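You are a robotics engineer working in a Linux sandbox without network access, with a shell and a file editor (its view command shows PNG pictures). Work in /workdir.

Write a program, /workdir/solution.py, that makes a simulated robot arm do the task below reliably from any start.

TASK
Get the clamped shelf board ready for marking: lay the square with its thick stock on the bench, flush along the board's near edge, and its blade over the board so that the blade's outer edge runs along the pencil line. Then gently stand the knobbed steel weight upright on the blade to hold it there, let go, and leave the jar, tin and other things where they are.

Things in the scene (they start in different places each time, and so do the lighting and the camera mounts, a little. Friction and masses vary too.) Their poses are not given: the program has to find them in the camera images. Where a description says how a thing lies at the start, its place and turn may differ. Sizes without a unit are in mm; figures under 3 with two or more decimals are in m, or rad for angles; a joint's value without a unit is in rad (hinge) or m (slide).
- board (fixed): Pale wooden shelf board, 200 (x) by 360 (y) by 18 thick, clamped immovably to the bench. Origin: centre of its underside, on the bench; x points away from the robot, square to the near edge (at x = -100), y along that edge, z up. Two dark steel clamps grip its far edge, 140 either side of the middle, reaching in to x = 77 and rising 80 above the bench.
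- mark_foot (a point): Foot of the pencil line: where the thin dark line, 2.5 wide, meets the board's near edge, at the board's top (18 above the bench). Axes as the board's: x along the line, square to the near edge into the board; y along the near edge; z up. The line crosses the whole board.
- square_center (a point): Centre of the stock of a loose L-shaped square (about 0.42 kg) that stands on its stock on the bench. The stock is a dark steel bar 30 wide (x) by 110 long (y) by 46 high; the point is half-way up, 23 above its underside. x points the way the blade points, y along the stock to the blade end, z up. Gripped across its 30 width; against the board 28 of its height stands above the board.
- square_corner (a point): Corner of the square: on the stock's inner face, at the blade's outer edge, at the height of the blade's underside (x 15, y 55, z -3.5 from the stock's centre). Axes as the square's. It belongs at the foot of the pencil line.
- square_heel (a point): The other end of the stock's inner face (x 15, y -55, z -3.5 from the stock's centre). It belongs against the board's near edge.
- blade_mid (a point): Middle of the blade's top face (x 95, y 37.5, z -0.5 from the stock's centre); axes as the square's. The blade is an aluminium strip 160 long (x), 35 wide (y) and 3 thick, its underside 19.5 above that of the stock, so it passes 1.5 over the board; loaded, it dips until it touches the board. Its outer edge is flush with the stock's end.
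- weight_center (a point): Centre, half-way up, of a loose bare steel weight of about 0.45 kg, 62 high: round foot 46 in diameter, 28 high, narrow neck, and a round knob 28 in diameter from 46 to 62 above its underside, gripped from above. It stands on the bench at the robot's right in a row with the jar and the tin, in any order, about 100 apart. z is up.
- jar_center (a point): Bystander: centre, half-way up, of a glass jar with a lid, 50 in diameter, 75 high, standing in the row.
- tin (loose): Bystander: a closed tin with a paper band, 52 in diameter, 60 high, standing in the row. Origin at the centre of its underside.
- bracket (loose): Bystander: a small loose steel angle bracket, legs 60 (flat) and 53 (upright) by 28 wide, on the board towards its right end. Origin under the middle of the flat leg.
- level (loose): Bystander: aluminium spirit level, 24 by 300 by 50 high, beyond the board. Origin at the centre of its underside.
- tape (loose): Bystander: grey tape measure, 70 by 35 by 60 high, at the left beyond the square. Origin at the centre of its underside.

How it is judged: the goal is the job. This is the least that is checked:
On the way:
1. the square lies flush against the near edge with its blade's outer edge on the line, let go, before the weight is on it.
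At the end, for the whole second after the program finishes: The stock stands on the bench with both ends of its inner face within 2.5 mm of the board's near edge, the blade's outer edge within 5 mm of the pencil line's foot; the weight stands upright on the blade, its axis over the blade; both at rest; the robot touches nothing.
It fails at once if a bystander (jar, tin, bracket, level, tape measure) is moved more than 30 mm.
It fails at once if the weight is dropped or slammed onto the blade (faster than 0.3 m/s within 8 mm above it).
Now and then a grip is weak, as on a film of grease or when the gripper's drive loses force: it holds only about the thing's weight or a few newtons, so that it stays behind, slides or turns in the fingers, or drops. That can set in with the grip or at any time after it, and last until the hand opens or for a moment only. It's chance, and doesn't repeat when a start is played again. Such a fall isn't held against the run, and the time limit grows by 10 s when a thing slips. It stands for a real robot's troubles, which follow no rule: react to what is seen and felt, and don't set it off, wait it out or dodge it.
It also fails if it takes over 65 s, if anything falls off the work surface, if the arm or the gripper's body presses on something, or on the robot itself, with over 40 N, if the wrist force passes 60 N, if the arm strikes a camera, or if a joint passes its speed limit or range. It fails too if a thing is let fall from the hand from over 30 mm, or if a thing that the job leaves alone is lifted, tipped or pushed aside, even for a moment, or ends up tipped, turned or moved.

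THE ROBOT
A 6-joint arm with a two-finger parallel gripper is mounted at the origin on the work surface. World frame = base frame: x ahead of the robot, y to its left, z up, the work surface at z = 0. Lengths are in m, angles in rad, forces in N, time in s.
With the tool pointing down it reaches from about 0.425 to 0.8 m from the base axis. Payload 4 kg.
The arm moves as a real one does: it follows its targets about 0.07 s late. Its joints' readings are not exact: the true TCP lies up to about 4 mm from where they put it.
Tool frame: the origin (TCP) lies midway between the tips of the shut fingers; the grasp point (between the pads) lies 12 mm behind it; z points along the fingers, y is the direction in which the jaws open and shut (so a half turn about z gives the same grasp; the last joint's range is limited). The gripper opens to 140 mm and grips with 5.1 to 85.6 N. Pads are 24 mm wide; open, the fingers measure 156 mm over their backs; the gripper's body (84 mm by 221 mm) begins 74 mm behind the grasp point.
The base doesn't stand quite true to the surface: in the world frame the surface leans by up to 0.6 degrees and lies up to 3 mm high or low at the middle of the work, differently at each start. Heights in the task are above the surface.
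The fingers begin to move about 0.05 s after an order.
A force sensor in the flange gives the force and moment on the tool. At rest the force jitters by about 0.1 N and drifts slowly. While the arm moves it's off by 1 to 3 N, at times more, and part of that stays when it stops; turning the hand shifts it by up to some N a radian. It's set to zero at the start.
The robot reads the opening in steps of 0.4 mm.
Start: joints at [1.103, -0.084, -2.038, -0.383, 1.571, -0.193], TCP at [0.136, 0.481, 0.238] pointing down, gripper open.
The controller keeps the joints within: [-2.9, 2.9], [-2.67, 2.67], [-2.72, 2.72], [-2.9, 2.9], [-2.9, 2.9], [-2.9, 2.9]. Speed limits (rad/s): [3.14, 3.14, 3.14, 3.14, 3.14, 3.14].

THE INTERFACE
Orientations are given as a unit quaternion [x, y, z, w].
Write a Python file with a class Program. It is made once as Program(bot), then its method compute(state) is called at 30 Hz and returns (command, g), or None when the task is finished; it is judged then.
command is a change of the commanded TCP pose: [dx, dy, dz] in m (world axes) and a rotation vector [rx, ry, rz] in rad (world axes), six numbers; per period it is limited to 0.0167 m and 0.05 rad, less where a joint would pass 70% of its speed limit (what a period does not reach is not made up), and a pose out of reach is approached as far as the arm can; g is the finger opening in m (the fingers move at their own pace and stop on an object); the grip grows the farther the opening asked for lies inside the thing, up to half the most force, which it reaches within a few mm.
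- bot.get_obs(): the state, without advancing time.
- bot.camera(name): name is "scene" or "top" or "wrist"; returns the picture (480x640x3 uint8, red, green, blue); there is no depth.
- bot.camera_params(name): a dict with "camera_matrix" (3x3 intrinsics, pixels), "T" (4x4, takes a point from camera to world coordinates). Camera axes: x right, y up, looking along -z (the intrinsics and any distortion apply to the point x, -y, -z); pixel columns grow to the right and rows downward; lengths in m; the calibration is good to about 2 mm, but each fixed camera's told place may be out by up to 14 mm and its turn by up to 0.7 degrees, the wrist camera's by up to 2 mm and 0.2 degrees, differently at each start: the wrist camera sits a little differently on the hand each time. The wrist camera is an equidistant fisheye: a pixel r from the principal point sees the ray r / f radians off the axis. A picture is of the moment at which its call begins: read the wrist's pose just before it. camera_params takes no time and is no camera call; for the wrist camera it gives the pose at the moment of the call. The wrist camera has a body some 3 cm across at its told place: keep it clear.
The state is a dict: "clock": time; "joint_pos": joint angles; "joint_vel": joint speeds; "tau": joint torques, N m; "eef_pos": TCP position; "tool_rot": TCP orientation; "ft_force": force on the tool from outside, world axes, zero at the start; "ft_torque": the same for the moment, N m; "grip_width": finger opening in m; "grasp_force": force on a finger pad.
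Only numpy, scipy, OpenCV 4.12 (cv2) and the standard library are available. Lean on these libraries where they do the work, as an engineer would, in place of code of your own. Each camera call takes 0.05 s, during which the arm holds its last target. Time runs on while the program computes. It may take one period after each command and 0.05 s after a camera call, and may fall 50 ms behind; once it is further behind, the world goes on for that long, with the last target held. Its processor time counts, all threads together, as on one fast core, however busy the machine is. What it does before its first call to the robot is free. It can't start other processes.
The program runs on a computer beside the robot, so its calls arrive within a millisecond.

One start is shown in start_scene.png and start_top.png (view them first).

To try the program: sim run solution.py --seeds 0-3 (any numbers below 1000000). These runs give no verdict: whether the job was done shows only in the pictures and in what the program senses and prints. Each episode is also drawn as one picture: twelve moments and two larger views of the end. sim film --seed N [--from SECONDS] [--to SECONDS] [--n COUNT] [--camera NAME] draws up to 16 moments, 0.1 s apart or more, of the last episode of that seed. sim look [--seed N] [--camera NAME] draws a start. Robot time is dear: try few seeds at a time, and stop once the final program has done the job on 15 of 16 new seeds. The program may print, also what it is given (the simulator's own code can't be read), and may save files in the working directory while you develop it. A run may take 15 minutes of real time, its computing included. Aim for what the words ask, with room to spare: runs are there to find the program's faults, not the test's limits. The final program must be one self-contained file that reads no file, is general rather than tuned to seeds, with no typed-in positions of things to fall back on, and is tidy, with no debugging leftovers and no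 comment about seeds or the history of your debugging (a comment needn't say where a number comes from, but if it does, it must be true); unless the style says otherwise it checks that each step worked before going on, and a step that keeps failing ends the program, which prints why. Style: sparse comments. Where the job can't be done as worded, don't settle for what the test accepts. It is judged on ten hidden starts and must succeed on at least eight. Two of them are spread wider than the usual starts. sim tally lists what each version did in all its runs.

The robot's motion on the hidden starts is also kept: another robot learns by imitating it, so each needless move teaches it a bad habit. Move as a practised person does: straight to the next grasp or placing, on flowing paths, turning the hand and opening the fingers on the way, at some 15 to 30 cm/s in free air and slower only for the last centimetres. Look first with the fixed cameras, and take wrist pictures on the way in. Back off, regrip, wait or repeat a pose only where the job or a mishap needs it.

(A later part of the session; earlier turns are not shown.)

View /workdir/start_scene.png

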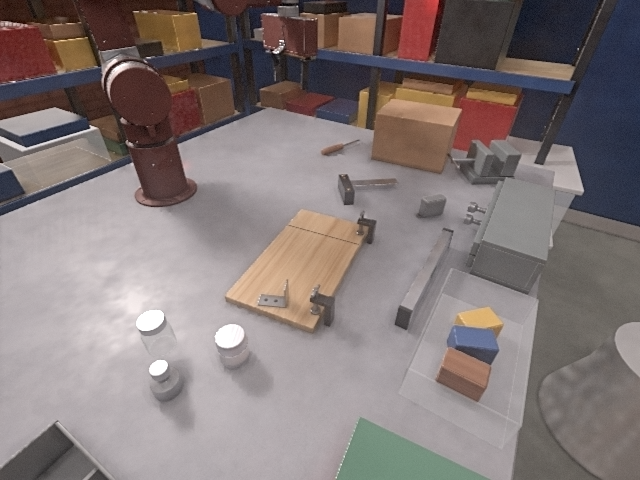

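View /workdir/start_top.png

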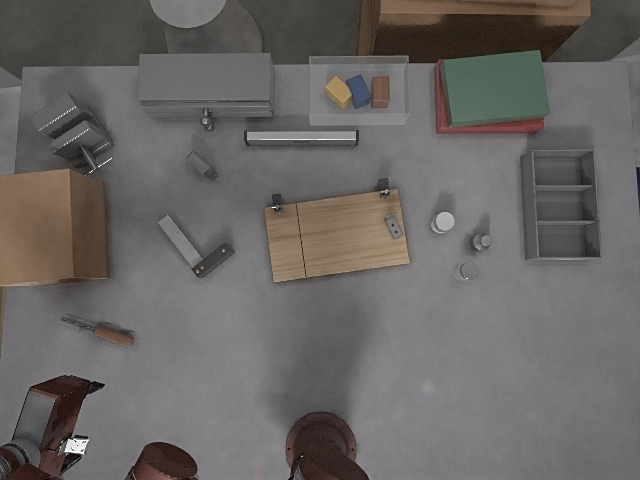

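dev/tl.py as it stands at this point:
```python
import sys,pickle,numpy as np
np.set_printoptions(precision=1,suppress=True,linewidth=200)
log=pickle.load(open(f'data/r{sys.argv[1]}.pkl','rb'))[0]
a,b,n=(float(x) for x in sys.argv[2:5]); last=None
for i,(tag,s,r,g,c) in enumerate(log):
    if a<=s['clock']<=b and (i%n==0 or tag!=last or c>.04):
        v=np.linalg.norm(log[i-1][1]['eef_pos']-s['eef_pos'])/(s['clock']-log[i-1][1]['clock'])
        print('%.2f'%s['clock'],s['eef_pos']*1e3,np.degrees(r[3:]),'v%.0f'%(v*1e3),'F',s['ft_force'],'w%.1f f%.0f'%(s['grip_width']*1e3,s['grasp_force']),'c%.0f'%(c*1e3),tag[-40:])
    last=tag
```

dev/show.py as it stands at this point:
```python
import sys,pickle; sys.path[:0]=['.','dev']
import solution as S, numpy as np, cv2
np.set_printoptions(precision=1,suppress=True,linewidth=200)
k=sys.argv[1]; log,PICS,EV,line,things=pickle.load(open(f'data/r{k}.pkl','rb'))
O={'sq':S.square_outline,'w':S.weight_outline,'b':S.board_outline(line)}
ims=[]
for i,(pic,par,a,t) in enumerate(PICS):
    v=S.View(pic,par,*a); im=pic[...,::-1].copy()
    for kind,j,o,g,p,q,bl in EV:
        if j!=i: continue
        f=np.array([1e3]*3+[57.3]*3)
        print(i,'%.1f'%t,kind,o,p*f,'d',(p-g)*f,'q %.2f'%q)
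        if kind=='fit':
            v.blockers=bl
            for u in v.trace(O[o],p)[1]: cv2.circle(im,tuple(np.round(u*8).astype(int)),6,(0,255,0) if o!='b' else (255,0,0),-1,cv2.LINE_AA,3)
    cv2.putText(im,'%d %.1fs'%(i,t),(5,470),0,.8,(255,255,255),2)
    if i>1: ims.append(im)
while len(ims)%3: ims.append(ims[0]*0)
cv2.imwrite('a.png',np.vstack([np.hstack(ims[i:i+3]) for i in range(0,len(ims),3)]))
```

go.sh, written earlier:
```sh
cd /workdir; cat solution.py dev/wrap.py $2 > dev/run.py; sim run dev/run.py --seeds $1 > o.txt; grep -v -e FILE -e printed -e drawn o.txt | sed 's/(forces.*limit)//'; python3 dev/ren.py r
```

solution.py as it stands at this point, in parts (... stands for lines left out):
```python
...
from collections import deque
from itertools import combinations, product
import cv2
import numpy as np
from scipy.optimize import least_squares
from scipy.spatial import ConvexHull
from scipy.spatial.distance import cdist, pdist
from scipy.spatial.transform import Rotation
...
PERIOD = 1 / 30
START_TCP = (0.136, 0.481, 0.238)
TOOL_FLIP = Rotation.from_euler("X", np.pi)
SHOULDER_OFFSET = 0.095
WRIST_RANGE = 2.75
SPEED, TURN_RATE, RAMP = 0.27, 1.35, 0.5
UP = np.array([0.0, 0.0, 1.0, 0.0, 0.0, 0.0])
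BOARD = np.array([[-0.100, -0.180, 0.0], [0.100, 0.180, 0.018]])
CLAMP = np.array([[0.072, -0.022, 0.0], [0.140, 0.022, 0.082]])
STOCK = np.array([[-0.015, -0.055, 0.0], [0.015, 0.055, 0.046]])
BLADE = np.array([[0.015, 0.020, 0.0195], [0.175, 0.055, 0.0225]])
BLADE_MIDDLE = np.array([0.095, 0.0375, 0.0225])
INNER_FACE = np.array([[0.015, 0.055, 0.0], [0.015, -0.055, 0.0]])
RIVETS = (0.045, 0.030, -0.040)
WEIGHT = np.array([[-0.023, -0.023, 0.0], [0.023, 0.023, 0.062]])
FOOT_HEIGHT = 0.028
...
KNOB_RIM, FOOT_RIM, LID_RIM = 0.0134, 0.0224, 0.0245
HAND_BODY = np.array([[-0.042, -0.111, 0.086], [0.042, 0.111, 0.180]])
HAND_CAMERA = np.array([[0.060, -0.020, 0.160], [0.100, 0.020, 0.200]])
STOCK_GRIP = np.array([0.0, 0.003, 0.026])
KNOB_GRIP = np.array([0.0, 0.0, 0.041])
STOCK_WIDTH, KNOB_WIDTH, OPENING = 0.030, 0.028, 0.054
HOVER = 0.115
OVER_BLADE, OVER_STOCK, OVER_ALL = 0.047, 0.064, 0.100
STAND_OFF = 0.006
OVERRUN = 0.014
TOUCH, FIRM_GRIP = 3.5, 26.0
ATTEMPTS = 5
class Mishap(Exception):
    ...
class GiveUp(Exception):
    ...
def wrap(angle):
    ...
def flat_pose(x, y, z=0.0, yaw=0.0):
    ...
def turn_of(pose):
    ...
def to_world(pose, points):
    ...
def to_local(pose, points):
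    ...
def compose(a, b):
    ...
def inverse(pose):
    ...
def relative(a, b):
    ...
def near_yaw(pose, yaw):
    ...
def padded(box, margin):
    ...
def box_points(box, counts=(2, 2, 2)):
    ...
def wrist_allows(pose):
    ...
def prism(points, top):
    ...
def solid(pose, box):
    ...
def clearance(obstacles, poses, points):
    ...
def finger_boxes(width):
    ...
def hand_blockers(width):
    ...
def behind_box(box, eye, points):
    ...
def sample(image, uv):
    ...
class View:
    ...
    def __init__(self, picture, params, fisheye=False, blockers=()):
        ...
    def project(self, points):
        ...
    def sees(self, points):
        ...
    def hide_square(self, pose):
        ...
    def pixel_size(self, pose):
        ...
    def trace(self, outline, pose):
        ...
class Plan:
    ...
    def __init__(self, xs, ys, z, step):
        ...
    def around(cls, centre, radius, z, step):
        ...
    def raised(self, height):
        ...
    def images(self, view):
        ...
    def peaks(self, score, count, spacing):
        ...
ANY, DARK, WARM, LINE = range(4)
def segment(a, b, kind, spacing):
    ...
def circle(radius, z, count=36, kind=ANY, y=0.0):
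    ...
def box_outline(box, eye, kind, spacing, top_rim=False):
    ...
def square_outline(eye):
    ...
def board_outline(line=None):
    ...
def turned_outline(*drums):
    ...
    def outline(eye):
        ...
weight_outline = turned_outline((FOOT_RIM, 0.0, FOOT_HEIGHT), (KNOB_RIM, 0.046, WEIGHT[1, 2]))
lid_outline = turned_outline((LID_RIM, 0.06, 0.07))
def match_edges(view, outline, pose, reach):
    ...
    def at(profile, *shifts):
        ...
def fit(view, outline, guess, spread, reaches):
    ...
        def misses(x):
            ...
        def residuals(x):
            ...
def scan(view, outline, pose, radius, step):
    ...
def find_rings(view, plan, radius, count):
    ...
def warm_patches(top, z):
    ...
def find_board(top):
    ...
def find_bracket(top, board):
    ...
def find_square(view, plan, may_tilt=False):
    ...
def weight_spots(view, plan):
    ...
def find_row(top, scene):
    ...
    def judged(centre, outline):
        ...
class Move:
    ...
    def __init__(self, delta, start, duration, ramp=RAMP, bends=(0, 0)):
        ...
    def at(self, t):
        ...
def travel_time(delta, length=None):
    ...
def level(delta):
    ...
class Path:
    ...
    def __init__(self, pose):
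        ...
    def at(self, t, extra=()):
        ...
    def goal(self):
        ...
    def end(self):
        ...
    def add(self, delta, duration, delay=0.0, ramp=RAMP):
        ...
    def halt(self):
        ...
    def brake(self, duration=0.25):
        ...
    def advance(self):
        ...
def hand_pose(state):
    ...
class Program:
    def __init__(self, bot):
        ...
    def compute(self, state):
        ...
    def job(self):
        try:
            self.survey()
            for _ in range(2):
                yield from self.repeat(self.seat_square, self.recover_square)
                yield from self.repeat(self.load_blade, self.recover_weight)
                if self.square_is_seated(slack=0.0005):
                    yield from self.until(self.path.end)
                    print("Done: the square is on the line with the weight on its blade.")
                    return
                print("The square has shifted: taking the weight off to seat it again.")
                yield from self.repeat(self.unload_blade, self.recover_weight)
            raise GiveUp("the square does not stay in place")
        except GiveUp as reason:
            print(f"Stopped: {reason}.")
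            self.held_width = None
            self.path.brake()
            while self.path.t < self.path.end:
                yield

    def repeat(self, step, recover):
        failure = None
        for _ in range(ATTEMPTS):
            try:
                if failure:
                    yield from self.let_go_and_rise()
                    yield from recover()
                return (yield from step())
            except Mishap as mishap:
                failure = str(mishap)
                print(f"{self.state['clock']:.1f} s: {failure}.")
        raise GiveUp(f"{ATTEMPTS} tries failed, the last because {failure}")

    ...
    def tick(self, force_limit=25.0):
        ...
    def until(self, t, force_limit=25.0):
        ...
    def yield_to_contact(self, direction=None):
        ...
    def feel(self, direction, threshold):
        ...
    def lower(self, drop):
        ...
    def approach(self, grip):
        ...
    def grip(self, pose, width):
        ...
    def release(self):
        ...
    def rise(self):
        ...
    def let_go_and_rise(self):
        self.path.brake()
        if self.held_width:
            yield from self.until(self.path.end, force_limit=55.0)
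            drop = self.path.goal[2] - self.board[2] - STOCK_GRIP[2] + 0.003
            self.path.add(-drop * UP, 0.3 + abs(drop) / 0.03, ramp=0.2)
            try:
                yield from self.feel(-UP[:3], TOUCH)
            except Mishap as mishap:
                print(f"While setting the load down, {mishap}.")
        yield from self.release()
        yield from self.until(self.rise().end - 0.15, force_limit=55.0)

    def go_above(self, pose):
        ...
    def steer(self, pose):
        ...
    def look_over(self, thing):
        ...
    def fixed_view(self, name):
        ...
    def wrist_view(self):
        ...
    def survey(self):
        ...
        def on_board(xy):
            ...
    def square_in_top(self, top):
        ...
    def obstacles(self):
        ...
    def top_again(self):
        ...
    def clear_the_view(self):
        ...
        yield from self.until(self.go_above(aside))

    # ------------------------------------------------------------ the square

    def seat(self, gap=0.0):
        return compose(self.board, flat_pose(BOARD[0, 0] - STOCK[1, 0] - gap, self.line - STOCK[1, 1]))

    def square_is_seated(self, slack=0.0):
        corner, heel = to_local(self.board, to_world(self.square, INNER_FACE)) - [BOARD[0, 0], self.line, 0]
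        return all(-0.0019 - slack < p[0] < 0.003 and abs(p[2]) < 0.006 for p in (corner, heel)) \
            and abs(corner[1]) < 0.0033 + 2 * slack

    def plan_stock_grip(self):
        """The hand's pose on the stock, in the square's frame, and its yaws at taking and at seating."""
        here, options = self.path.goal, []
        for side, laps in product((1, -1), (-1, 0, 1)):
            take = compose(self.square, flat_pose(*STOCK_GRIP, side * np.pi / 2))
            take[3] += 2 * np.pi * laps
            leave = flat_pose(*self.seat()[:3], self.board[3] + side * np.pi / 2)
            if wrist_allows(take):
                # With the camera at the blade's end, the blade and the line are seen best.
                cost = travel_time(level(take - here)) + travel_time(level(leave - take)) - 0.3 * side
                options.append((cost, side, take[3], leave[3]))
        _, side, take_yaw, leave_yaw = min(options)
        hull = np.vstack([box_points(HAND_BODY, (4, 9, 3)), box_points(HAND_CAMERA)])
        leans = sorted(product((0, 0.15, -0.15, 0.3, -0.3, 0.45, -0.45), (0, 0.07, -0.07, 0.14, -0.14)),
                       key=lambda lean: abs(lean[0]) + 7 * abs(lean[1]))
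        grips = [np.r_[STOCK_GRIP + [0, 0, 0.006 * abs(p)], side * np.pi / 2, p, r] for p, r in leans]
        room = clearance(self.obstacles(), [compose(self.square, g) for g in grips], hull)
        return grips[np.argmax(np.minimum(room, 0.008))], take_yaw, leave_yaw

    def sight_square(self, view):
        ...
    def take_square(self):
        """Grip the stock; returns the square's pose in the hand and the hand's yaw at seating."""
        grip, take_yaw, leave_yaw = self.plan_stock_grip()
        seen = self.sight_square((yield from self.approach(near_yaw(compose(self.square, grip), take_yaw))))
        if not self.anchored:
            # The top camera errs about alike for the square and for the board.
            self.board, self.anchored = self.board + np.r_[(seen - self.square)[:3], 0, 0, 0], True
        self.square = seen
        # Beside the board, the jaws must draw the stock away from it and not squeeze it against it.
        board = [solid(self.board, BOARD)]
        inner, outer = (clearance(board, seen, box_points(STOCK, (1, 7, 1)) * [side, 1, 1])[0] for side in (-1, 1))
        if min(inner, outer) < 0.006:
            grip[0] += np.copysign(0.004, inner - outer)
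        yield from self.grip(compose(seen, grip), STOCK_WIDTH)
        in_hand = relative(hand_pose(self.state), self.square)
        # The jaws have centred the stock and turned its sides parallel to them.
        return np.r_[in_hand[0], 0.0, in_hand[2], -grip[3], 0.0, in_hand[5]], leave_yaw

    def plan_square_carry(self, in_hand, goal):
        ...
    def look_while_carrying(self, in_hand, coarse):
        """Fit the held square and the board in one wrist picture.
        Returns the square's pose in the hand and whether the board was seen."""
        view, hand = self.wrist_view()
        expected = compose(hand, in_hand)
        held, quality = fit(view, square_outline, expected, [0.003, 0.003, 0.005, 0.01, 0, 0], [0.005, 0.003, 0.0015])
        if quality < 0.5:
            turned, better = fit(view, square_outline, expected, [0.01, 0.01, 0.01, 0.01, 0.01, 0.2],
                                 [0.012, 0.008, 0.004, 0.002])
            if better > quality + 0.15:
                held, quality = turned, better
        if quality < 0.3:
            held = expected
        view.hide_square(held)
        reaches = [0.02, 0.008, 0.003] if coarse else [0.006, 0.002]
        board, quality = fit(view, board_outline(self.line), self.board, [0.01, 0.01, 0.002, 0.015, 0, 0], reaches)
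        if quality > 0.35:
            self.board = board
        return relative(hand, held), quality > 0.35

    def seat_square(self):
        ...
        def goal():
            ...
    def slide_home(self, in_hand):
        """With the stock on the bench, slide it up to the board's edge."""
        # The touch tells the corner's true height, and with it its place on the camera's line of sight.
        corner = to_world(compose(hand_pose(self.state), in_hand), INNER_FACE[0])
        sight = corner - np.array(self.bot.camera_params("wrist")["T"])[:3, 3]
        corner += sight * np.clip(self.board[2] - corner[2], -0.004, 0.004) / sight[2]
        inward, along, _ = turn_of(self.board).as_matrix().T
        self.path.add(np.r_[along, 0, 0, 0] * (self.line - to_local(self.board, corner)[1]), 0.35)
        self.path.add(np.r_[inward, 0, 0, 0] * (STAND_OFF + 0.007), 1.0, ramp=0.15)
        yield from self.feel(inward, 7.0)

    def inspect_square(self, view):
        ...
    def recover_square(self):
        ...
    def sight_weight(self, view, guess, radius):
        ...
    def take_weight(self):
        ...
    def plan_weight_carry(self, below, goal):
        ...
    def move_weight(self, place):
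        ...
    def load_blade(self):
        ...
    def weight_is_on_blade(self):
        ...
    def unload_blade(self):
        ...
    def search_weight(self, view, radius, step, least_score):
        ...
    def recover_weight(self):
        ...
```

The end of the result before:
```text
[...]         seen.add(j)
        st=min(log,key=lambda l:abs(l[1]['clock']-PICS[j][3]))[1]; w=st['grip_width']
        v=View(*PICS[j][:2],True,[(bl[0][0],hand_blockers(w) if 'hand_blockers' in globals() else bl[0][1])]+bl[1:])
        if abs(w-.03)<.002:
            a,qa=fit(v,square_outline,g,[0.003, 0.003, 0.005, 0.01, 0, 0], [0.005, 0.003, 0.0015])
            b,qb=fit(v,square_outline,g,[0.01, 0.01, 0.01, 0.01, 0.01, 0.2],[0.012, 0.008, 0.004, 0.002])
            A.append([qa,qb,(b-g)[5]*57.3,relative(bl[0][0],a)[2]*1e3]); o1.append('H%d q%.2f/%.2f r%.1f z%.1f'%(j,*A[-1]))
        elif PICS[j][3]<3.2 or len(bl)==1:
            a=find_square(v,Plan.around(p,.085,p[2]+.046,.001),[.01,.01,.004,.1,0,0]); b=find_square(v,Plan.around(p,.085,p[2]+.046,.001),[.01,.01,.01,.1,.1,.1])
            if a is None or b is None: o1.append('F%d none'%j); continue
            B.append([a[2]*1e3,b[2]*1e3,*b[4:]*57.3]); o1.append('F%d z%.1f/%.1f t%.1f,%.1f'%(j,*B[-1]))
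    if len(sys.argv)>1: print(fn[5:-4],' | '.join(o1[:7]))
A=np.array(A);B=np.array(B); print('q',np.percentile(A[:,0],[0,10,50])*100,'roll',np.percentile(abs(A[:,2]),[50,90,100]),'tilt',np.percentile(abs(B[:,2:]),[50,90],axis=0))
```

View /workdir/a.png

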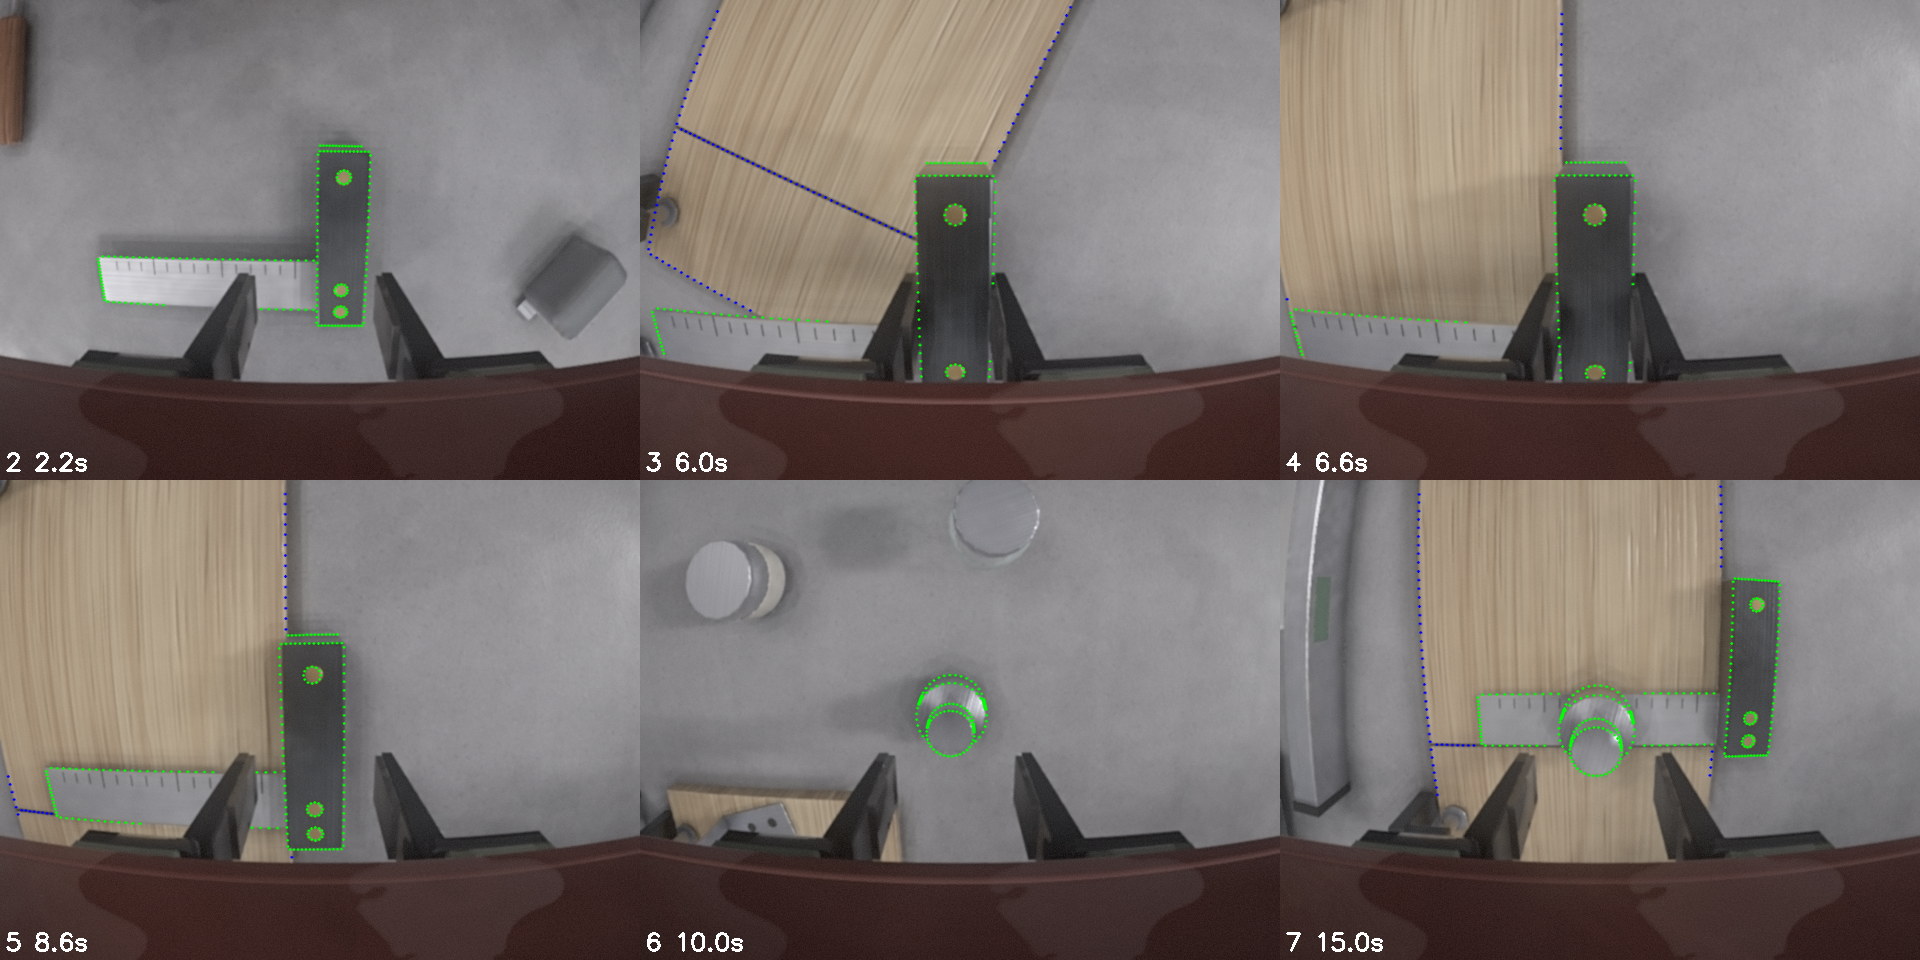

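```bash
cd /workdir && python3 - <<'E'
s=open('solution.py').read()
def rep(a,b):
    global s
    assert s.count(a)==1,a
    s=s.replace(a,b)
rep('''        # The touch tells the corner's true height, and with it its place on the camera's line of sight.
        corner = to_world(compose(hand_pose(self.state), in_hand), INNER_FACE[0])
        sight = corner - np.array(self.bot.camera_params("wrist")["T"])[:3, 3]
        corner += sight * np.clip(self.board[2] - corner[2], -0.004, 0.004) / sight[2]
''','''        # The touch tells the stock's true height, and with it its place on the camera's line of sight.
        ends = to_world(compose(hand_pose(self.state), in_hand), INNER_FACE)
        sight = min(ends - np.array(self.bot.camera_params("wrist")["T"])[:3, 3], key=np.linalg.norm)
        corner = ends[0] + sight * np.clip(self.board[2] - ends[0, 2], -0.004, 0.004) / sight[2]
''')
rep('''        leans = sorted(product((0, 0.15, -0.15, 0.3, -0.3, 0.45, -0.45), (0, 0.07, -0.07, 0.14, -0.14)),
                       key=lambda lean: abs(lean[0]) + 7 * abs(lean[1]))
        grips = [np.r_[STOCK_GRIP + [0, 0, 0.006 * abs(p)], side * np.pi / 2, p, r] for p, r in leans]
''','''        # Next to something tall, the hand leans along the stock or stands off towards the blade.
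        dodges = sorted(product((0, 0.15, -0.15, 0.3, -0.3, 0.45, -0.45), (0, 0.008, 0.016, 0.024, 0.032)),
                        key=lambda dodge: abs(dodge[0]) + 25 * dodge[1])
        grips = [np.r_[STOCK_GRIP + [offset, 0, 0.006 * abs(lean)], side * np.pi / 2, lean, 0]
                 for lean, offset in dodges]
''')
rep('''        grip, take_yaw, leave_yaw = self.plan_stock_grip()
''','''        grip, take_yaw, leave_yaw = self.plan_stock_grip()
        self.opening = OPENING + 2 * grip[0]
''')
rep("[0.01, 0.01, 0.01, 0.01, 0.01, 0.2],","[0.01, 0.01, 0.01, 0.04, 0.01, 0.2],")
open('solution.py','w').write(s)
E
python3 dev/t9.py 2>/dev/null | grep -v "lean \[0. 0.\]"
python3 - <<'E' 2>/dev/null
import sys,pickle,glob; sys.path[:0]=['.','dev']
from solution import *
np.set_printoptions(precision=1,suppress=True,linewidth=200)
f=np.array([1e3]*3+[57.3]*3)
log,PICS,EV,line,things=pickle.load(open('data/r132.pkl','rb'))
for kind,j,o,g,p,q,bl in EV:
    if o=='sq' and j in (3,4):
        v=View(*PICS[j][:2],True,bl)
        for sp in (.01,.04):
            b,qb=fit(v,square_outline,g,[0.01, 0.01, 0.01, sp, 0.01, 0.2],[0.012, 0.008, 0.004, 0.002]); print(j,sp,(b-g)*f,qb)
        b,qb=fit(v,square_outline,g,[0.01, 0.01, 0.01, .05, 0.05, 0.2],[0.012, 0.008, 0.004, 0.002]); print(j,'free',(b-g)*f,qb)
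E
```

```text
7 [0.95, 0.64, 0.86] 6 th-124 side1 lean [0.45 0.  ] lift 80 delay 0.0 clr 14 14 18 rmin 0.457 wl 100 l 0.094
113 [0.94, 0.49, 0.84] 6 th-68 side1 lean [-0.45  0.  ] lift 80 delay 0.0 clr 13 13 27 rmin 0.443 wl 100 l 0.110
117 [0.92, 0.68, 0.79] 6 th-145 side1 lean [0.15 0.  ] lift 80 delay 0.0 clr 11 11 18 rmin 0.397 wl 100 l 0.019
127 [0.9, 0.79, 0.75] 6 th-66 side1 lean [-0.3  0. ] lift 80 delay 0.0 clr 9 9 17 rmin 0.524 wl 64 l 0.056
3 0.01 [ 4.2  0.7  1.1 -0.7 -1.   3. ] 0.4113985598087311
3 0.04 [ 3.1 -0.8  0.8 -0.1 -1.2  1.2] 0.37493738532066345
3 free [ 6.1 -3.5 -4.1  2.1 -5.5  1.8] 0.6241335868835449
3 0.01 [ 4.2  0.7  1.1 -0.7 -1.   3. ] 0.4113985598087311
3 0.04 [ 3.1 -0.8  0.8 -0.1 -1.2  1.2] 0.37493738532066345
3 free [ 6.1 -3.5 -4.1  2.1 -5.5  1.8] 0.6241335868835449
4 0.01 [ 0.5 -0.2 -0.9 -0.3 -0.7  0.6] 0.34549447894096375
4 0.04 [-0.2 -0.7 -1.7 -0.6 -0.5  0.7] 0.3614431619644165
4 free [ 6.5  0.4 -1.6  3.6 -5.3  0.6] 0.5445233583450317
4 0.01 [ 0.5 -0.2 -0.9 -0.3 -0.7  0.6] 0.34549447894096375
4 0.04 [-0.2 -0.7 -1.7 -0.6 -0.5  0.7] 0.3614431619644165
4 free [ 6.5  0.4 -1.6  3.6 -5.3  0.6] 0.5445233583450317
```

```bash
cd /workdir && sed -i 's/\[0.01, 0.01, 0.01, 0.04, 0.01, 0.2\],/[0.01, 0.01, 0.01, 0.05, 0.05, 0.2],/' solution.py && sed -i "s/g\[4:\],'lift/np.r_[g[4],g[0]],'lift/" dev/t9.py && python3 dev/t9.py 2>/dev/null | grep -v "lean \[0. 0.\]"; bash dev/go.sh 127,132,113,135 2>&1 | tail -60
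```

```text
7 [0.95, 0.64, 0.86] 6 th-124 side1 lean [0.45 0.  ] lift 80 delay 0.0 clr 14 14 18 rmin 0.457 wl 100 l 0.094
113 [0.94, 0.49, 0.84] 6 th-68 side1 lean [-0.45  0.  ] lift 80 delay 0.0 clr 13 13 27 rmin 0.443 wl 100 l 0.110
117 [0.92, 0.68, 0.79] 6 th-145 side1 lean [0.15 0.  ] lift 80 delay 0.0 clr 11 11 18 rmin 0.397 wl 100 l 0.019
127 [0.9, 0.79, 0.75] 6 th-66 side1 lean [-0.3    0.016] lift 80 delay 0.0 clr 9 9 17 rmin 0.524 wl 64 l 0.056
132 [0.92, 0.82, 0.82] 6 th-103 side1 lean [0.    0.032] lift 55 delay 0.0 clr 14 14 21 rmin 0.537 wl 47 l 0.060
seed 127: ran (17.69 s, 0.23 s of it while the program computed)
  peaks : {'wrist_N': 18.57, 'joint_speed': 0.48}
      carry lift 81 turn 73 delay 0.0 hand [ 23.6887 -17.19     0.    ]
      touch corner [-5.   0.2  1. ] in hand [-12.4  -1.1 -25.8 -90.2  -0.1 -17.2]
      seated? gaps 0.5 0.1 line -0.3 z 0.0 
      route lift 48 bends 0.16 0.04
      seated? gaps -0.2 -1.5 line 0.2 z 0.0 weight [ 2.  -0.7  0.3]
      seated? gaps -0.2 -1.5 line 0.2 z 0.0 weight [ 2.  -0.7  0.3]
    Done: the square is on the line with the weight on its blade.
seed 132: ran (16.58 s, 0.25 s of it while the program computed)
  peaks : {'wrist_N': 14.84, 'joint_speed': 0.6}
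      carry lift 56 turn 111 delay 0.0 hand [-14.0299   0.       0.    ]
      touch corner [-5.7  0.2 -1.7] in hand [ -4.5  -2.4 -30.  -90.2  -0.   -0.1]
      seated? gaps 0.8 1.4 line 0.7 z 0.0 
      route lift 48 bends 0.00 0.00
      seated? gaps 0.1 -0.2 line -0.5 z 0.0 weight [ 3.9 -0.3 -0.3]
      seated? gaps 0.1 -0.2 line -0.5 z 0.0 weight [ 3.9 -0.3 -0.3]
    Done: the square is on the line with the weight on its blade.
seed 113: ran (20.78 s, 0.35 s of it while the program computed)
  peaks : {'wrist_N': 16.13, 'joint_speed': 0.63}
      carry lift 81 turn 70 delay 0.0 hand [ 21.9646 -25.785    0.    ]
    3.5 s: the grip has gone weak.
    3.7 s: the load slipped out of the fingers.
      carry lift 80 turn 70 delay 0.0 hand [ 21.7631 -25.785   -0.    ]
      touch corner [-4.8  0.5  1.4] in hand [-15.4  -2.1 -24.8 -90.    0.  -25.8]
      seated? gaps 0.4 0.0 line 0.5 z 0.0 
      route lift 101 bends 0.00 0.00
      seated? gaps -0.5 -0.9 line 0.6 z 0.0 weight [4.  0.5 0.4]
      seated? gaps -0.5 -0.9 line 0.6 z 0.0 weight [4.  0.5 0.4]
    Done: the square is on the line with the weight on its blade.
      WEAK [(3.42, 17.6), (3.45, 13.8), (3.48, 13.0), (3.52, 12.9), (3.55, 12.8), (3.58, 12.8), (3.62, 12.8), (3.65, 0.0)] 8
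seed 135: ran (16.36 s, 0.23 s of it while the program computed)
  peaks : {'wrist_N': 11.63, 'joint_speed': 0.37}
      carry lift 56 turn -87 delay 0.0 hand [6.1373 0.     0.    ]
      touch corner [-4.8 -0.5  3.2] in hand [  2.8  -1.3 -26.1  90.3  -0.    0.1]
      seated? gaps 0.6 0.2 line 0.3 z 0.0 
      route lift 65 bends 0.04 0.04
      seated? gaps 0.1 0.1 line 0.0 z 0.0 weight [ 0.7 -1.4  0.3]
      seated? gaps 0.1 0.1 line 0.0 z 0.0 weight [ 0.7 -1.4  0.3]
    Done: the square is on the line with the weight on its blade.
4 run
```

```bash
cd /workdir && cat dev/inj.py; bash dev/go.sh 12,13 dev/inj.py 2>&1 | tail -60; bash dev/go.sh 100,126 2>&1 | tail -30
```

```text

_Q=Program
class Program(_Q):
    n={}; left=0; done=set()
    def inject(s,out):
        k=int(PICS[0][0].astype(int).sum())
        rng=np.random.default_rng(k); when={STOCK_WIDTH:rng.integers(8,75),KNOB_WIDTH:rng.integers(8,70)}
        w=s.held_width
        if w and w not in s.done:
            s.n[w]=s.n.get(w,0)+1
            if s.n[w]>=when[w]: s.done.add(w); s.left=8; s.g=w+.002; print('  INJECT',w,'at %.1f'%s.state['clock'],s.state['eef_pos'])
        if s.left: s.left-=1; return out[0],s.g
        return out
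seed 12: ran (24.74 s, 0.41 s of it while the program computed)
  peaks : {'wrist_N': 15.98, 'joint_speed': 0.4}
      carry lift 56 turn 6 delay 0.0 hand [78.0067  0.      0.    ]
      INJECT 0.03 at 5.7 [ 0.4985 -0.108   0.0724]
      touch corner [-6.8  5.5 41. ] in hand [  1.4  -2.  -12.  -90.4   0.   -0. ]
    6.2 s: the load slipped out of the fingers.
      carry lift 30 turn 1 delay 0.0 hand [82.7946  0.      0.    ]
      touch corner [-5.4  0.  -0.5] in hand [ -3.4  -1.8 -26.5 -89.7   0.    0. ]
      seated? gaps 0.5 0.6 line -0.3 z 0.0 
      route lift 101 bends 0.00 0.00
      INJECT 0.028 at 16.6 [ 0.5732 -0.2279  0.14  ]
    17.0 s: the load slipped out of the fingers.
      route lift 30 bends 0.00 0.00
      seated? gaps 0.1 0.3 line 0.0 z 0.0 weight [ 2.9 -0.1 -0.1]
      seated? gaps 0.1 0.3 line 0.0 z 0.0 weight [ 2.9 -0.1 -0.1]
    Done: the square is on the line with the weight on its blade.
      WEAK [(5.78, 0.0), (5.82, 0.0), (5.85, 0.0), (5.88, 0.0), (5.92, 0.0), (6.0, 0.0), (6.03, 0.0), (6.07, 0.0), (6.1, 0.0), (6.13, 0.0), (16.65, 2.0), (16.68, 0.0)] 20
seed 13: ran (24.3 s, 0.3 s of it while the program computed)
  peaks : {'wrist_N': 20.8, 'joint_speed': 0.4}
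      carry lift 56 turn -37 delay 0.0 hand [122.3059   0.       0.    ]
      INJECT 0.03 at 5.1 [ 0.4694 -0.0019  0.0784]
    5.5 s: the load slipped out of the fingers.
      carry lift 29 turn -5 delay 0.0 hand [90.3894  0.      0.    ]
      touch corner [-5.3  0.   2.1] in hand [ -3.3  -3.  -25.7 -89.8   0.    0. ]
      seated? gaps 0.2 0.2 line -0.1 z 0.0 
      route lift 48 bends 0.08 0.08
      INJECT 0.028 at 16.7 [ 0.5762 -0.0403  0.0862]
    17.5 s: the weight does not stand where it was put.
      route lift 30 bends 0.00 0.00
      seated? gaps 0.2 -0.1 line 0.4 z 0.0 weight [ 3.5 -3.9 -1.1]
      seated? gaps 0.2 -0.1 line 0.4 z 0.0 weight [ 3.5 -3.9 -1.1]
    Done: the square is on the line with the weight on its blade.
      WEAK [(5.12, 0.0), (5.16, 0.0), (5.19, 0.0), (5.22, 0.0), (5.26, 0.0), (5.29, 0.0), (5.33, 0.0), (5.36, 0.0), (5.39, 0.0), (5.42, 0.0), (16.73, 3.4), (16.76, 0.0)] 15
2 run
seed 100: ran (21.7 s, 0.53 s of it while the program computed)
  peaks : {'wrist_N': 16.71, 'joint_speed': 0.51}
      carry lift 55 turn -76 delay 0.0 hand [158.51   0.     0.  ]
      touch corner [-4.7 -0.1  4.1] in hand [ -2.5  -1.6 -24.9 -89.8  -0.   -0. ]
      seated? gaps 0.6 0.3 line 0.7 z 0.0 
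      route lift 101 bends 0.00 0.00
    11.2 s: the grip has gone weak.
      route lift 101 bends 0.00 0.00
      seated? gaps 0.4 -0.2 line 1.2 z 0.0 weight [ 3.9 -1.2  0.3]
      seated? gaps 0.4 -0.2 line 1.2 z 0.0 weight [ 3.9 -1.2  0.3]
    Done: the square is on the line with the weight on its blade.
      WEAK [(11.17, 20.8), (11.2, 17.5), (11.23, 16.8), (11.27, 16.6), (11.3, 16.6), (11.33, 16.6), (11.37, 16.6), (11.4, 16.6), (11.43, 16.6), (11.47, 16.6), (11.5, 16.6), (11.53, 16.6)] 43
seed 126: ran (17.19 s, 0.23 s of it while the program computed)
  peaks : {'wrist_N': 16.01, 'joint_speed': 0.4}
      carry lift 80 turn -39 delay 0.0 hand [136.8464   0.       0.    ]
      touch corner [-4.5 -0.5 -0.7] in hand [ -3.2  -1.  -26.9 -90.   -0.   -0. ]
      seated? gaps 0.9 1.5 line 1.5 z 0.0 
      route lift 65 bends 0.00 0.08
      seated? gaps 0.2 -0.0 line 0.6 z 0.0 weight [ 2.9 -0.   0.1]
      seated? gaps 0.2 -0.0 line 0.6 z 0.0 weight [ 2.9 -0.   0.1]
    Done: the square is on the line with the weight on its blade.
2 run
```

```bash
cd /workdir && python3 dev/tl.py 100 10.5 16 0.2; awk 'length>120{print FILENAME": "FNR}' solution.py; python3 -m pyflakes solution.py 2>&1 | head; python3 - <<'E'
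import re
s=open('/workdir/solution.py').read()
for n in set(re.findall(r'def (\w+)',s))|set(re.findall(r'\b[A-Z][A-Z_]{2,}\b',s)):
    if len(re.findall(r'\b'+n+r'\b',s))<2: print('unused',n)
E
```

```text
10.72 [ 550.5 -417.4   37.9] [81.4  0.   0. ] v6 F [0.4 0.4 0.2] w54.0 f0 c0 load_blade/move_weight/take_weight/grip
10.95 [ 550.6 -417.5   38. ] [81.4  0.   0. ] v8 F [ 2.5  0.2 -1.9] w27.0 f43 c117 load_blade/move_weight/until
11.23 [ 549.8 -417.2   38.1] [81.4  0.   0. ] v17 F [ 0.5  0.  -1.9] w27.4 f17 c0 let_go_and_rise/until
11.50 [ 551.1 -418.4   55.1] [81.4  0.   0. ] v7 F [ 1.2 -0.3  0.9] w26.3 f17 c0 let_go_and_rise/feel
12.60 [ 550.2 -417.4   26.9] [81.4  0.   0. ] v25 F [-2.   3.2 11. ] w27.0 f20 c0 let_go_and_rise/release
12.77 [ 549.4 -417.1   25.5] [81.4  0.   0. ] v16 F [ 0.1  0.3 -0.7] w44.2 f0 c0 let_go_and_rise/until
13.40 [ 551.2 -418.6  106.6] [81.4  0.   0. ] v147 F [-0.2  1.2  1.6] w54.0 f0 c97 e/move_weight/take_weight/approach/until
14.15 [ 551.7 -418.2  110.4] [81.4  0.   0. ] v25 F [-0.1  0.1  0.4] w54.0 f0 c21 blade/move_weight/take_weight/grip/until
14.57 [ 551.9 -416.7   79.6] [81.4  0.   0. ] v110 F [ 0.6 -0.2 -0.1] w54.0 f0 c0 _blade/move_weight/take_weight/grip/feel
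15.20 [ 552.4 -417.    37.9] [81.4  0.   0. ] v7 F [-0.3  0.1 -0.2] w54.0 f0 c0 load_blade/move_weight/take_weight/grip
15.43 [ 552.6 -416.9   37.9] [81.4  0.   0. ] v11 F [ 2.7  0.3 -2.4] w27.0 f43 c117 load_blade/move_weight/until
unused INTER_LINEAR
unused MORPH_OPEN
unused TCP
unused CHAIN_APPROX_SIMPLE
unused RETR_EXTERNAL
unused compute
unused MORPH_CLOSE
unused BORDER_REPLICATE
```

```bash
cd /workdir && python3 - <<'E'
s=open('solution.py').read()
def rep(a,b):
    global s
    assert s.count(a)==1,a
    s=s.replace(a,b)
rep('''            drop = self.path.goal[2] - self.board[2] - STOCK_GRIP[2] + 0.003
''','''            grip = STOCK_GRIP if self.held_width == STOCK_WIDTH else KNOB_GRIP
            drop = self.path.goal[2] - self.board[2] - grip[2] + 0.003
''')
rep('''    def square_is_seated(self, slack=0.0):
        corner, heel = to_local(self.board, to_world(self.square, INNER_FACE)) - [BOARD[0, 0], self.line, 0]
''','''    def face_ends(self):
        """The stock's corner and heel, from the foot of the pencil line, in the board's axes."""
        return to_local(self.board, to_world(self.square, INNER_FACE)) - [BOARD[0, 0], self.line, 0]

    def square_is_seated(self, slack=0.0):
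        corner, heel = self.face_ends()
''')
rep('''                    print("Done: the square is on the line with the weight on its blade.")
                    return
''','''                    return self.report()
''')
rep('''    def repeat(self, step, recover):''','''    def report(self):
        corner, heel = 1000 * self.face_ends()
        aside = 1000 * (to_local(self.square, self.weight[:3]) - BLADE_MIDDLE)[1]
        print(f"Done. As last seen: stock {-corner[0]:.1f} and {-heel[0]:.1f} mm from the edge, "
              f"blade {corner[1]:.1f} mm from the line, weight {aside:.1f} mm from the blade's middle.")

    def repeat(self, step, recover):''')
open('solution.py','w').write(s)
E
sim run solution.py --seeds 200-207
```

```text
seed 200: ran (21.57 s, 0.23 s of it while the program computed)
  peaks (forces smoothed over 0.04 s; joint_speed as a share of its limit): {'wrist_N': 17.33, 'joint_speed': 0.53}
  printed:
    4.3 s: the grip has gone weak.
    4.5 s: the load slipped out of the fingers.
    Done. As last seen: stock -0.0 and 0.0 mm from the edge, blade -0.0 mm from the line, weight -0.2 mm from the blade's middle.
seed 201: ran (15.88 s, 0.25 s of it while the program computed)
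  peaks (forces smoothed over 0.04 s; joint_speed as a share of its limit): {'wrist_N': 17.11, 'joint_speed': 0.51}
  printed:
    Done. As last seen: stock 0.2 and -0.1 mm from the edge, blade -0.1 mm from the line, weight -1.7 mm from the blade's middle.
seed 202: ran (17.64 s, 0.34 s of it while the program computed)
  peaks (forces smoothed over 0.04 s; joint_speed as a share of its limit): {'wrist_N': 15.93, 'joint_speed': 0.58}
  printed:
    Done. As last seen: stock -0.2 and -0.8 mm from the edge, blade -0.7 mm from the line, weight -1.1 mm from the blade's middle.
seed 203: ran (16.52 s, 0.23 s of it while the program computed)
  peaks (forces smoothed over 0.04 s; joint_speed as a share of its limit): {'wrist_N': 19.62, 'joint_speed': 0.54}
  printed:
    Done. As last seen: stock -0.2 and -0.5 mm from the edge, blade -0.5 mm from the line, weight 0.5 mm from the blade's middle.
seed 204: ran (16.64 s, 0.31 s of it while the program computed)
  peaks (forces smoothed over 0.04 s; joint_speed as a share of its limit): {'wrist_N': 13.42, 'joint_speed': 0.42}
  printed:
    Done. As last seen: stock 0.3 and -0.2 mm from the edge, blade -0.3 mm from the line, weight -0.5 mm from the blade's middle.
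seed 205: ran (16.83 s, 0.3 s of it while the program computed)
  peaks (forces smoothed over 0.04 s; joint_speed as a share of its limit): {'wrist_N': 13.27, 'joint_speed': 0.6}
  printed:
    Done. As last seen: stock -0.6 and -0.9 mm from the edge, blade -0.0 mm from the line, weight -1.0 mm from the blade's middle.
seed 206: ran (15.98 s, 0.25 s of it while the program computed)
  peaks (forces smoothed over 0.04 s; joint_speed as a share of its limit): {'wrist_N': 20.18, 'joint_speed': 0.28}
  printed:
    Done. As last seen: stock 0.3 and 0.1 mm from the edge, blade -0.3 mm from the line, weight -0.0 mm from the blade's middle.
seed 207: ran (12.66 s, 0.31 s of it while the program computed)
  peaks (forces smoothed over 0.04 s; joint_speed as a share of its limit): {'wrist_N': 14.91, 'joint_speed': 0.6}
  printed:
    8.7 s: the square is not where it was put.
    Stopped: the square is not to be seen standing on its stock.
seed 200 drawn, picture: /workdir/pics/film_114_200.png
seed 201 drawn, picture: /workdir/pics/film_114_201.png
seed 202 drawn, picture: /workdir/pics/film_114_202.png
seed 203 drawn, picture: /workdir/pics/film_114_203.png
seed 204 drawn, picture: /workdir/pics/film_114_204.png
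seed 205 drawn, picture: /workdir/pics/film_114_205.png
seed 206 drawn, picture: /workdir/pics/film_114_206.png
seed 207 drawn, picture: /workdir/pics/film_114_207.png
8 run
```

View /workdir/pics/film_114_207.png

```bash
cd /workdir && sim film --seed 207 --from 2.5 --to 9 --n 16 --camera wrist; sim tally | tail -3
```

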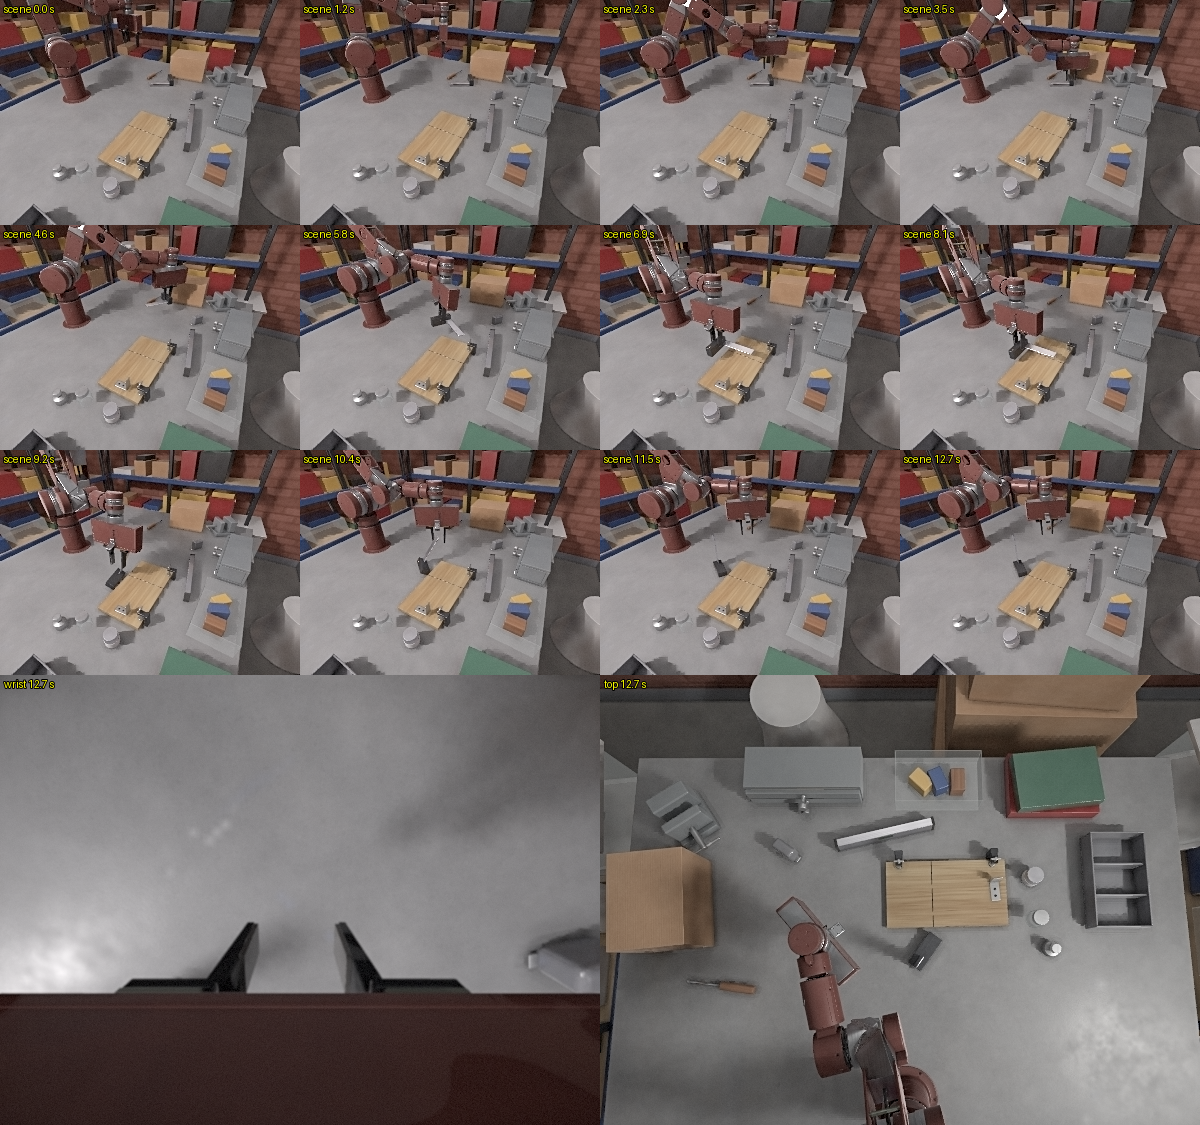

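```text
picture: /workdir/pics/part_1_207.png
version 12, dev/run.py: 6 runs, on seeds 100,113,126-127,132,135; peak wrist force 19 N, highest fall 0 mm, largest shift of a thing to be left alone 0 mm
version 13, dev/run.py: 2 runs, on seeds 12-13; peak wrist force 21 N, highest fall 63 mm, largest shift of a thing to be left alone 0 mm
version 14, solution.py as it stands: 8 runs, on seeds 200-207; peak wrist force 20 N, highest fall 16 mm, largest shift of a thing to be left alone 0 mm
```

View /workdir/pics/part_1_207.png

```bash
cd /workdir && sim film --seed 207 --from 6.4 --to 10.2 --n 16; bash dev/go.sh 207; python3 dev/tl.py 207 3 10 0.2; python3 dev/show.py 207
```

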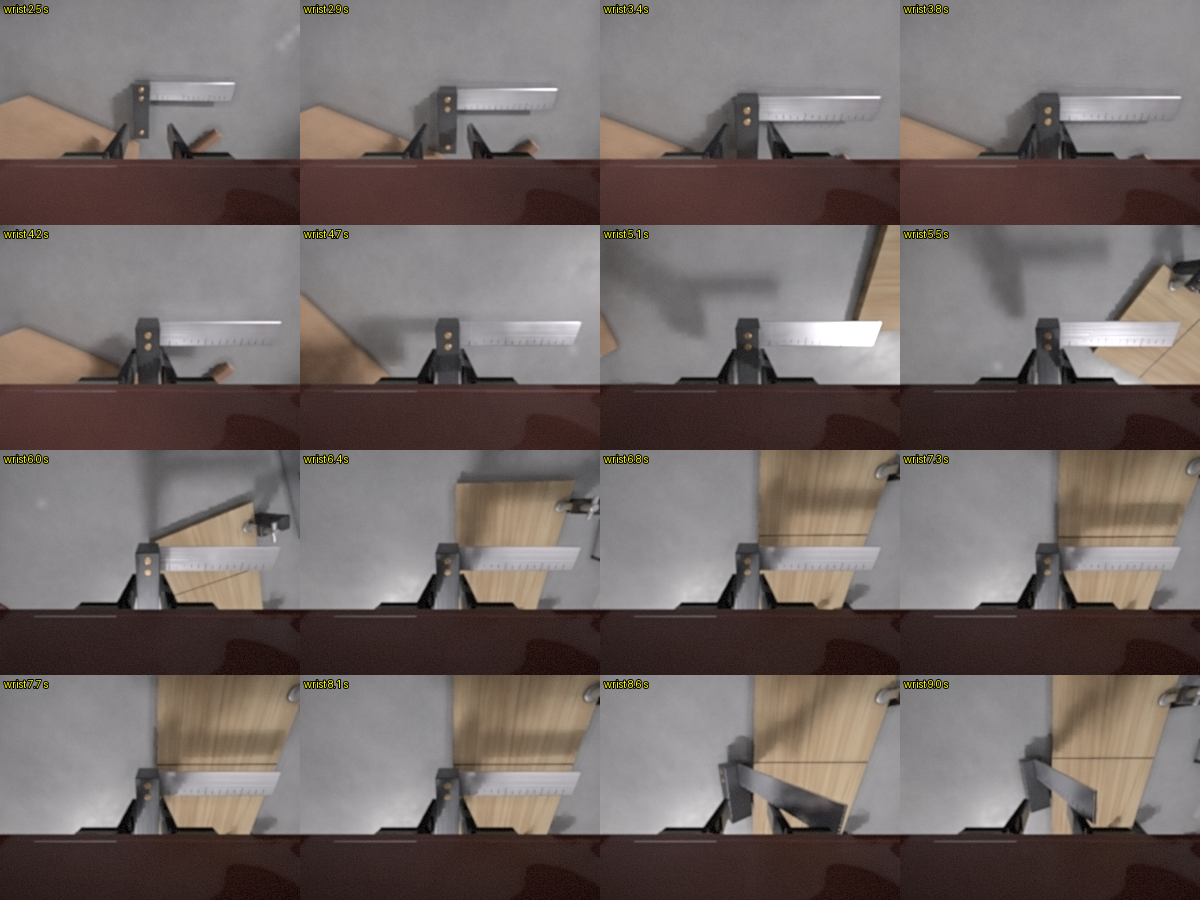

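```text
picture: /workdir/pics/part_2_207.png
seed 207: ran (12.67 s, 0.32 s of it while the program computed)
  peaks : {'wrist_N': 14.91, 'joint_speed': 0.6}
      carry lift 81 turn 149 delay 0.0 hand [-57.8644   8.595    0.    ]
      touch corner [-3.6  0.6 43.7] in hand [ -0.3  -0.5 -32.2 -90.   -0.    8.6]
    8.7 s: the square is not where it was put.
    Stopped: the square is not to be seen standing on its stock.
1 run
3.45 [477.3 477.6  26.4] [-57.9   8.6   0. ] v8 F [-1.9 -0.7  0.2] w54.0 f0 c0 seat_square/take_square/grip
3.68 [477.7 477.8  26.9] [-57.9   8.6   0. ] v2 F [-2.  -0.9 -0. ] w29.9 f43 c4 seat_square/until
6.90 [ 466.3 -130.5   85.6] [90.8  8.6  0. ] v122 F [-0.7  1.2 -2.9] w29.9 f43 c20 seat_square/feel
7.08 [ 467.7 -130.4   71. ] [90.9  8.6  0. ] v81 F [1.7 1.8 0.5] w29.9 f43 c2 seat_square/slide_home/slide_home/feel
8.12 [ 477.6 -129.3   71.5] [90.9  8.6  0. ] v4 F [ 0.3  0.8 -4.3] w29.9 f43 c0 seat_square/release
8.28 [ 478.4 -129.9   72.4] [90.9  8.6  0. ] v6 F [0.5 1.1 0.2] w46.7 f0 c0 seat_square/until
8.72 [ 477.5 -129.7  102.9] [90.9  8.6  0. ] v140 F [ 0.  -0.7  0.2] w54.0 f0 c22 let_go_and_rise/release
8.80 [ 479.2 -130.   110.8] [90.9  8.6  0. ] v97 F [0.1 0.2 2.4] w54.0 f0 c0 let_go_and_rise/until
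9.10 [ 478.  -129.4  114.9] [90.9  8.6  0. ] v35 F [ 0.1  1.2 -0.1] w54.0 f0 c154 recover_square/clear_the_view/until
0 0.0 fit b [ 576.2 -124.    10.2    1.6    0.     0. ] d [-2.7  0.7 10.2 -0.1  0.   0. ] q 0.94
0 0.0 fit sq [ 465.   478.6    0.  -147.3    0.     0. ] d [0.3 0.4 0.  1.3 0.  0. ] q 0.76
1 0.0 fit b [ 584.1 -124.8    2.1    0.4    0.     0. ] d [ 7.9 -0.8 -8.1 -1.2  0.   0. ] q 0.81
2 2.4 fit sq [ 475.9  480.2   -0.6 -147.9    0.     0. ] d [-0.2  0.4 -0.4  0.1  0.   0. ] q 0.90
3 6.3 fit sq [470.1 -60.5  79.4  -1.8  -0.4   0.1] d [ 0.4 -2.1 -4.  -0.   0.   0. ] q 0.73
3 6.3 fit b [ 585.4 -120.7   -3.4    0.8    0.     0. ] d [-1.7  1.7 -2.8 -0.7  0.   0. ] q 0.87
4 6.9 fit sq [ 467.1 -135.6   53.8    0.8   -0.4   -0.1] d [ 0.  -0.1 -0.4  0.   0.   0. ] q 0.68
4 6.9 fit b [ 587.1 -121.6   -4.4    1.     0.     0. ] d [ 1.6 -0.9 -1.   0.2  0.   0. ] q 0.93
5 8.7 fit b [ 586.4 -121.    -3.7    0.9    0.     0. ] d [-0.7  0.6  0.7 -0.2  0.   0. ] q 0.95
5 8.7 fit sq [ 477.7 -134.3   -3.7    1.     0.     0. ] d [-0.5  0.2  0.   0.2  0.   0. ] q 0.19
6 9.1 fit sq [ 490.  -121.   -36.1    0.5    0.     0. ] d [ 0.4 -0.7 -2.9 -0.4  0.   0. ] q 0.09
6 9.1 fit sq [ 490.1 -117.7  -37.     4.5    2.6    3.5] d [ 0.6  2.6 -3.8  3.6  2.6  3.5] q 0.16
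6 9.1 fit sq [489.6 -38.4 -47.8   0.2   0.    0. ] d [ 0.3 -0.5 -1.2  0.2  0.   0. ] q 0.24
6 9.1 fit sq [489.7 -32.3 -52.7   0.2  -0.2  -1.8] d [ 0.4  5.6 -6.1  0.2 -0.2 -1.8] q 0.31
6 9.1 fit sq [490.1 -44.2 -22.4   0.1   0.    0. ] d [  2.1  -2.3 -12.4   0.1   0.    0. ] q 0.20
6 9.1 fit sq [489.4 -43.9 -18.    0.    1.   -1.7] d [ 1.4 -2.  -8.   0.   1.  -1.7] q 0.32
6 9.1 fit sq [490.3 -33.7  -8.   -0.    0.    0. ] d [ 3.  -3.6 -1.5 -0.8  0.   0. ] q 0.19
6 9.1 fit sq [492.1 -31.2 -17.1  -0.   -2.5   0.9] d [  4.8  -1.1 -10.6  -0.9  -2.5   0.9] q 0.24
7 9.1 fit sq [ 469.8 -138.     0.  -165.3    0.     0. ] d [ 1.5 -1.2  0.  -1.8  0.   0. ] q 0.13
7 9.1 fit sq [ 673.9 -197.5    0.     0.4    0.     0. ] d [-1.2 -5.   0.  -1.   0.   0. ] q 0.25
7 9.1 fit sq [ 672.9 -125.6    0.  -178.9    0.     0. ] d [ 0.  -6.9  0.  -0.3  0.   0. ] q 0.38
7 9.1 fit sq [ 671.8 -104.6    0.     2.3    0.     0. ] d [-1.2 -0.5  0.   0.7  0.   0. ] q 0.23
8 11.1 fit sq [602.8  57.4   0.   91.6   0.    0. ] d [2.6 4.3 0.  0.1 0.  0. ] q 0.13
8 11.1 fit sq [624.5  57.9   0.   91.7   0.    0. ] d [2.6 4.8 0.  0.5 0.  0. ] q 0.22
8 11.1 fit sq [536.   55.6   0.  -90.    0.    0. ] d [ 1.9  4.6  0.  -1.1  0.   0. ] q 0.27
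8 11.1 fit sq [601.5  57.4   0.  -89.3   0.    0. ] d [ 5.8  4.4  0.  -0.8  0.   0. ] q 0.34
```

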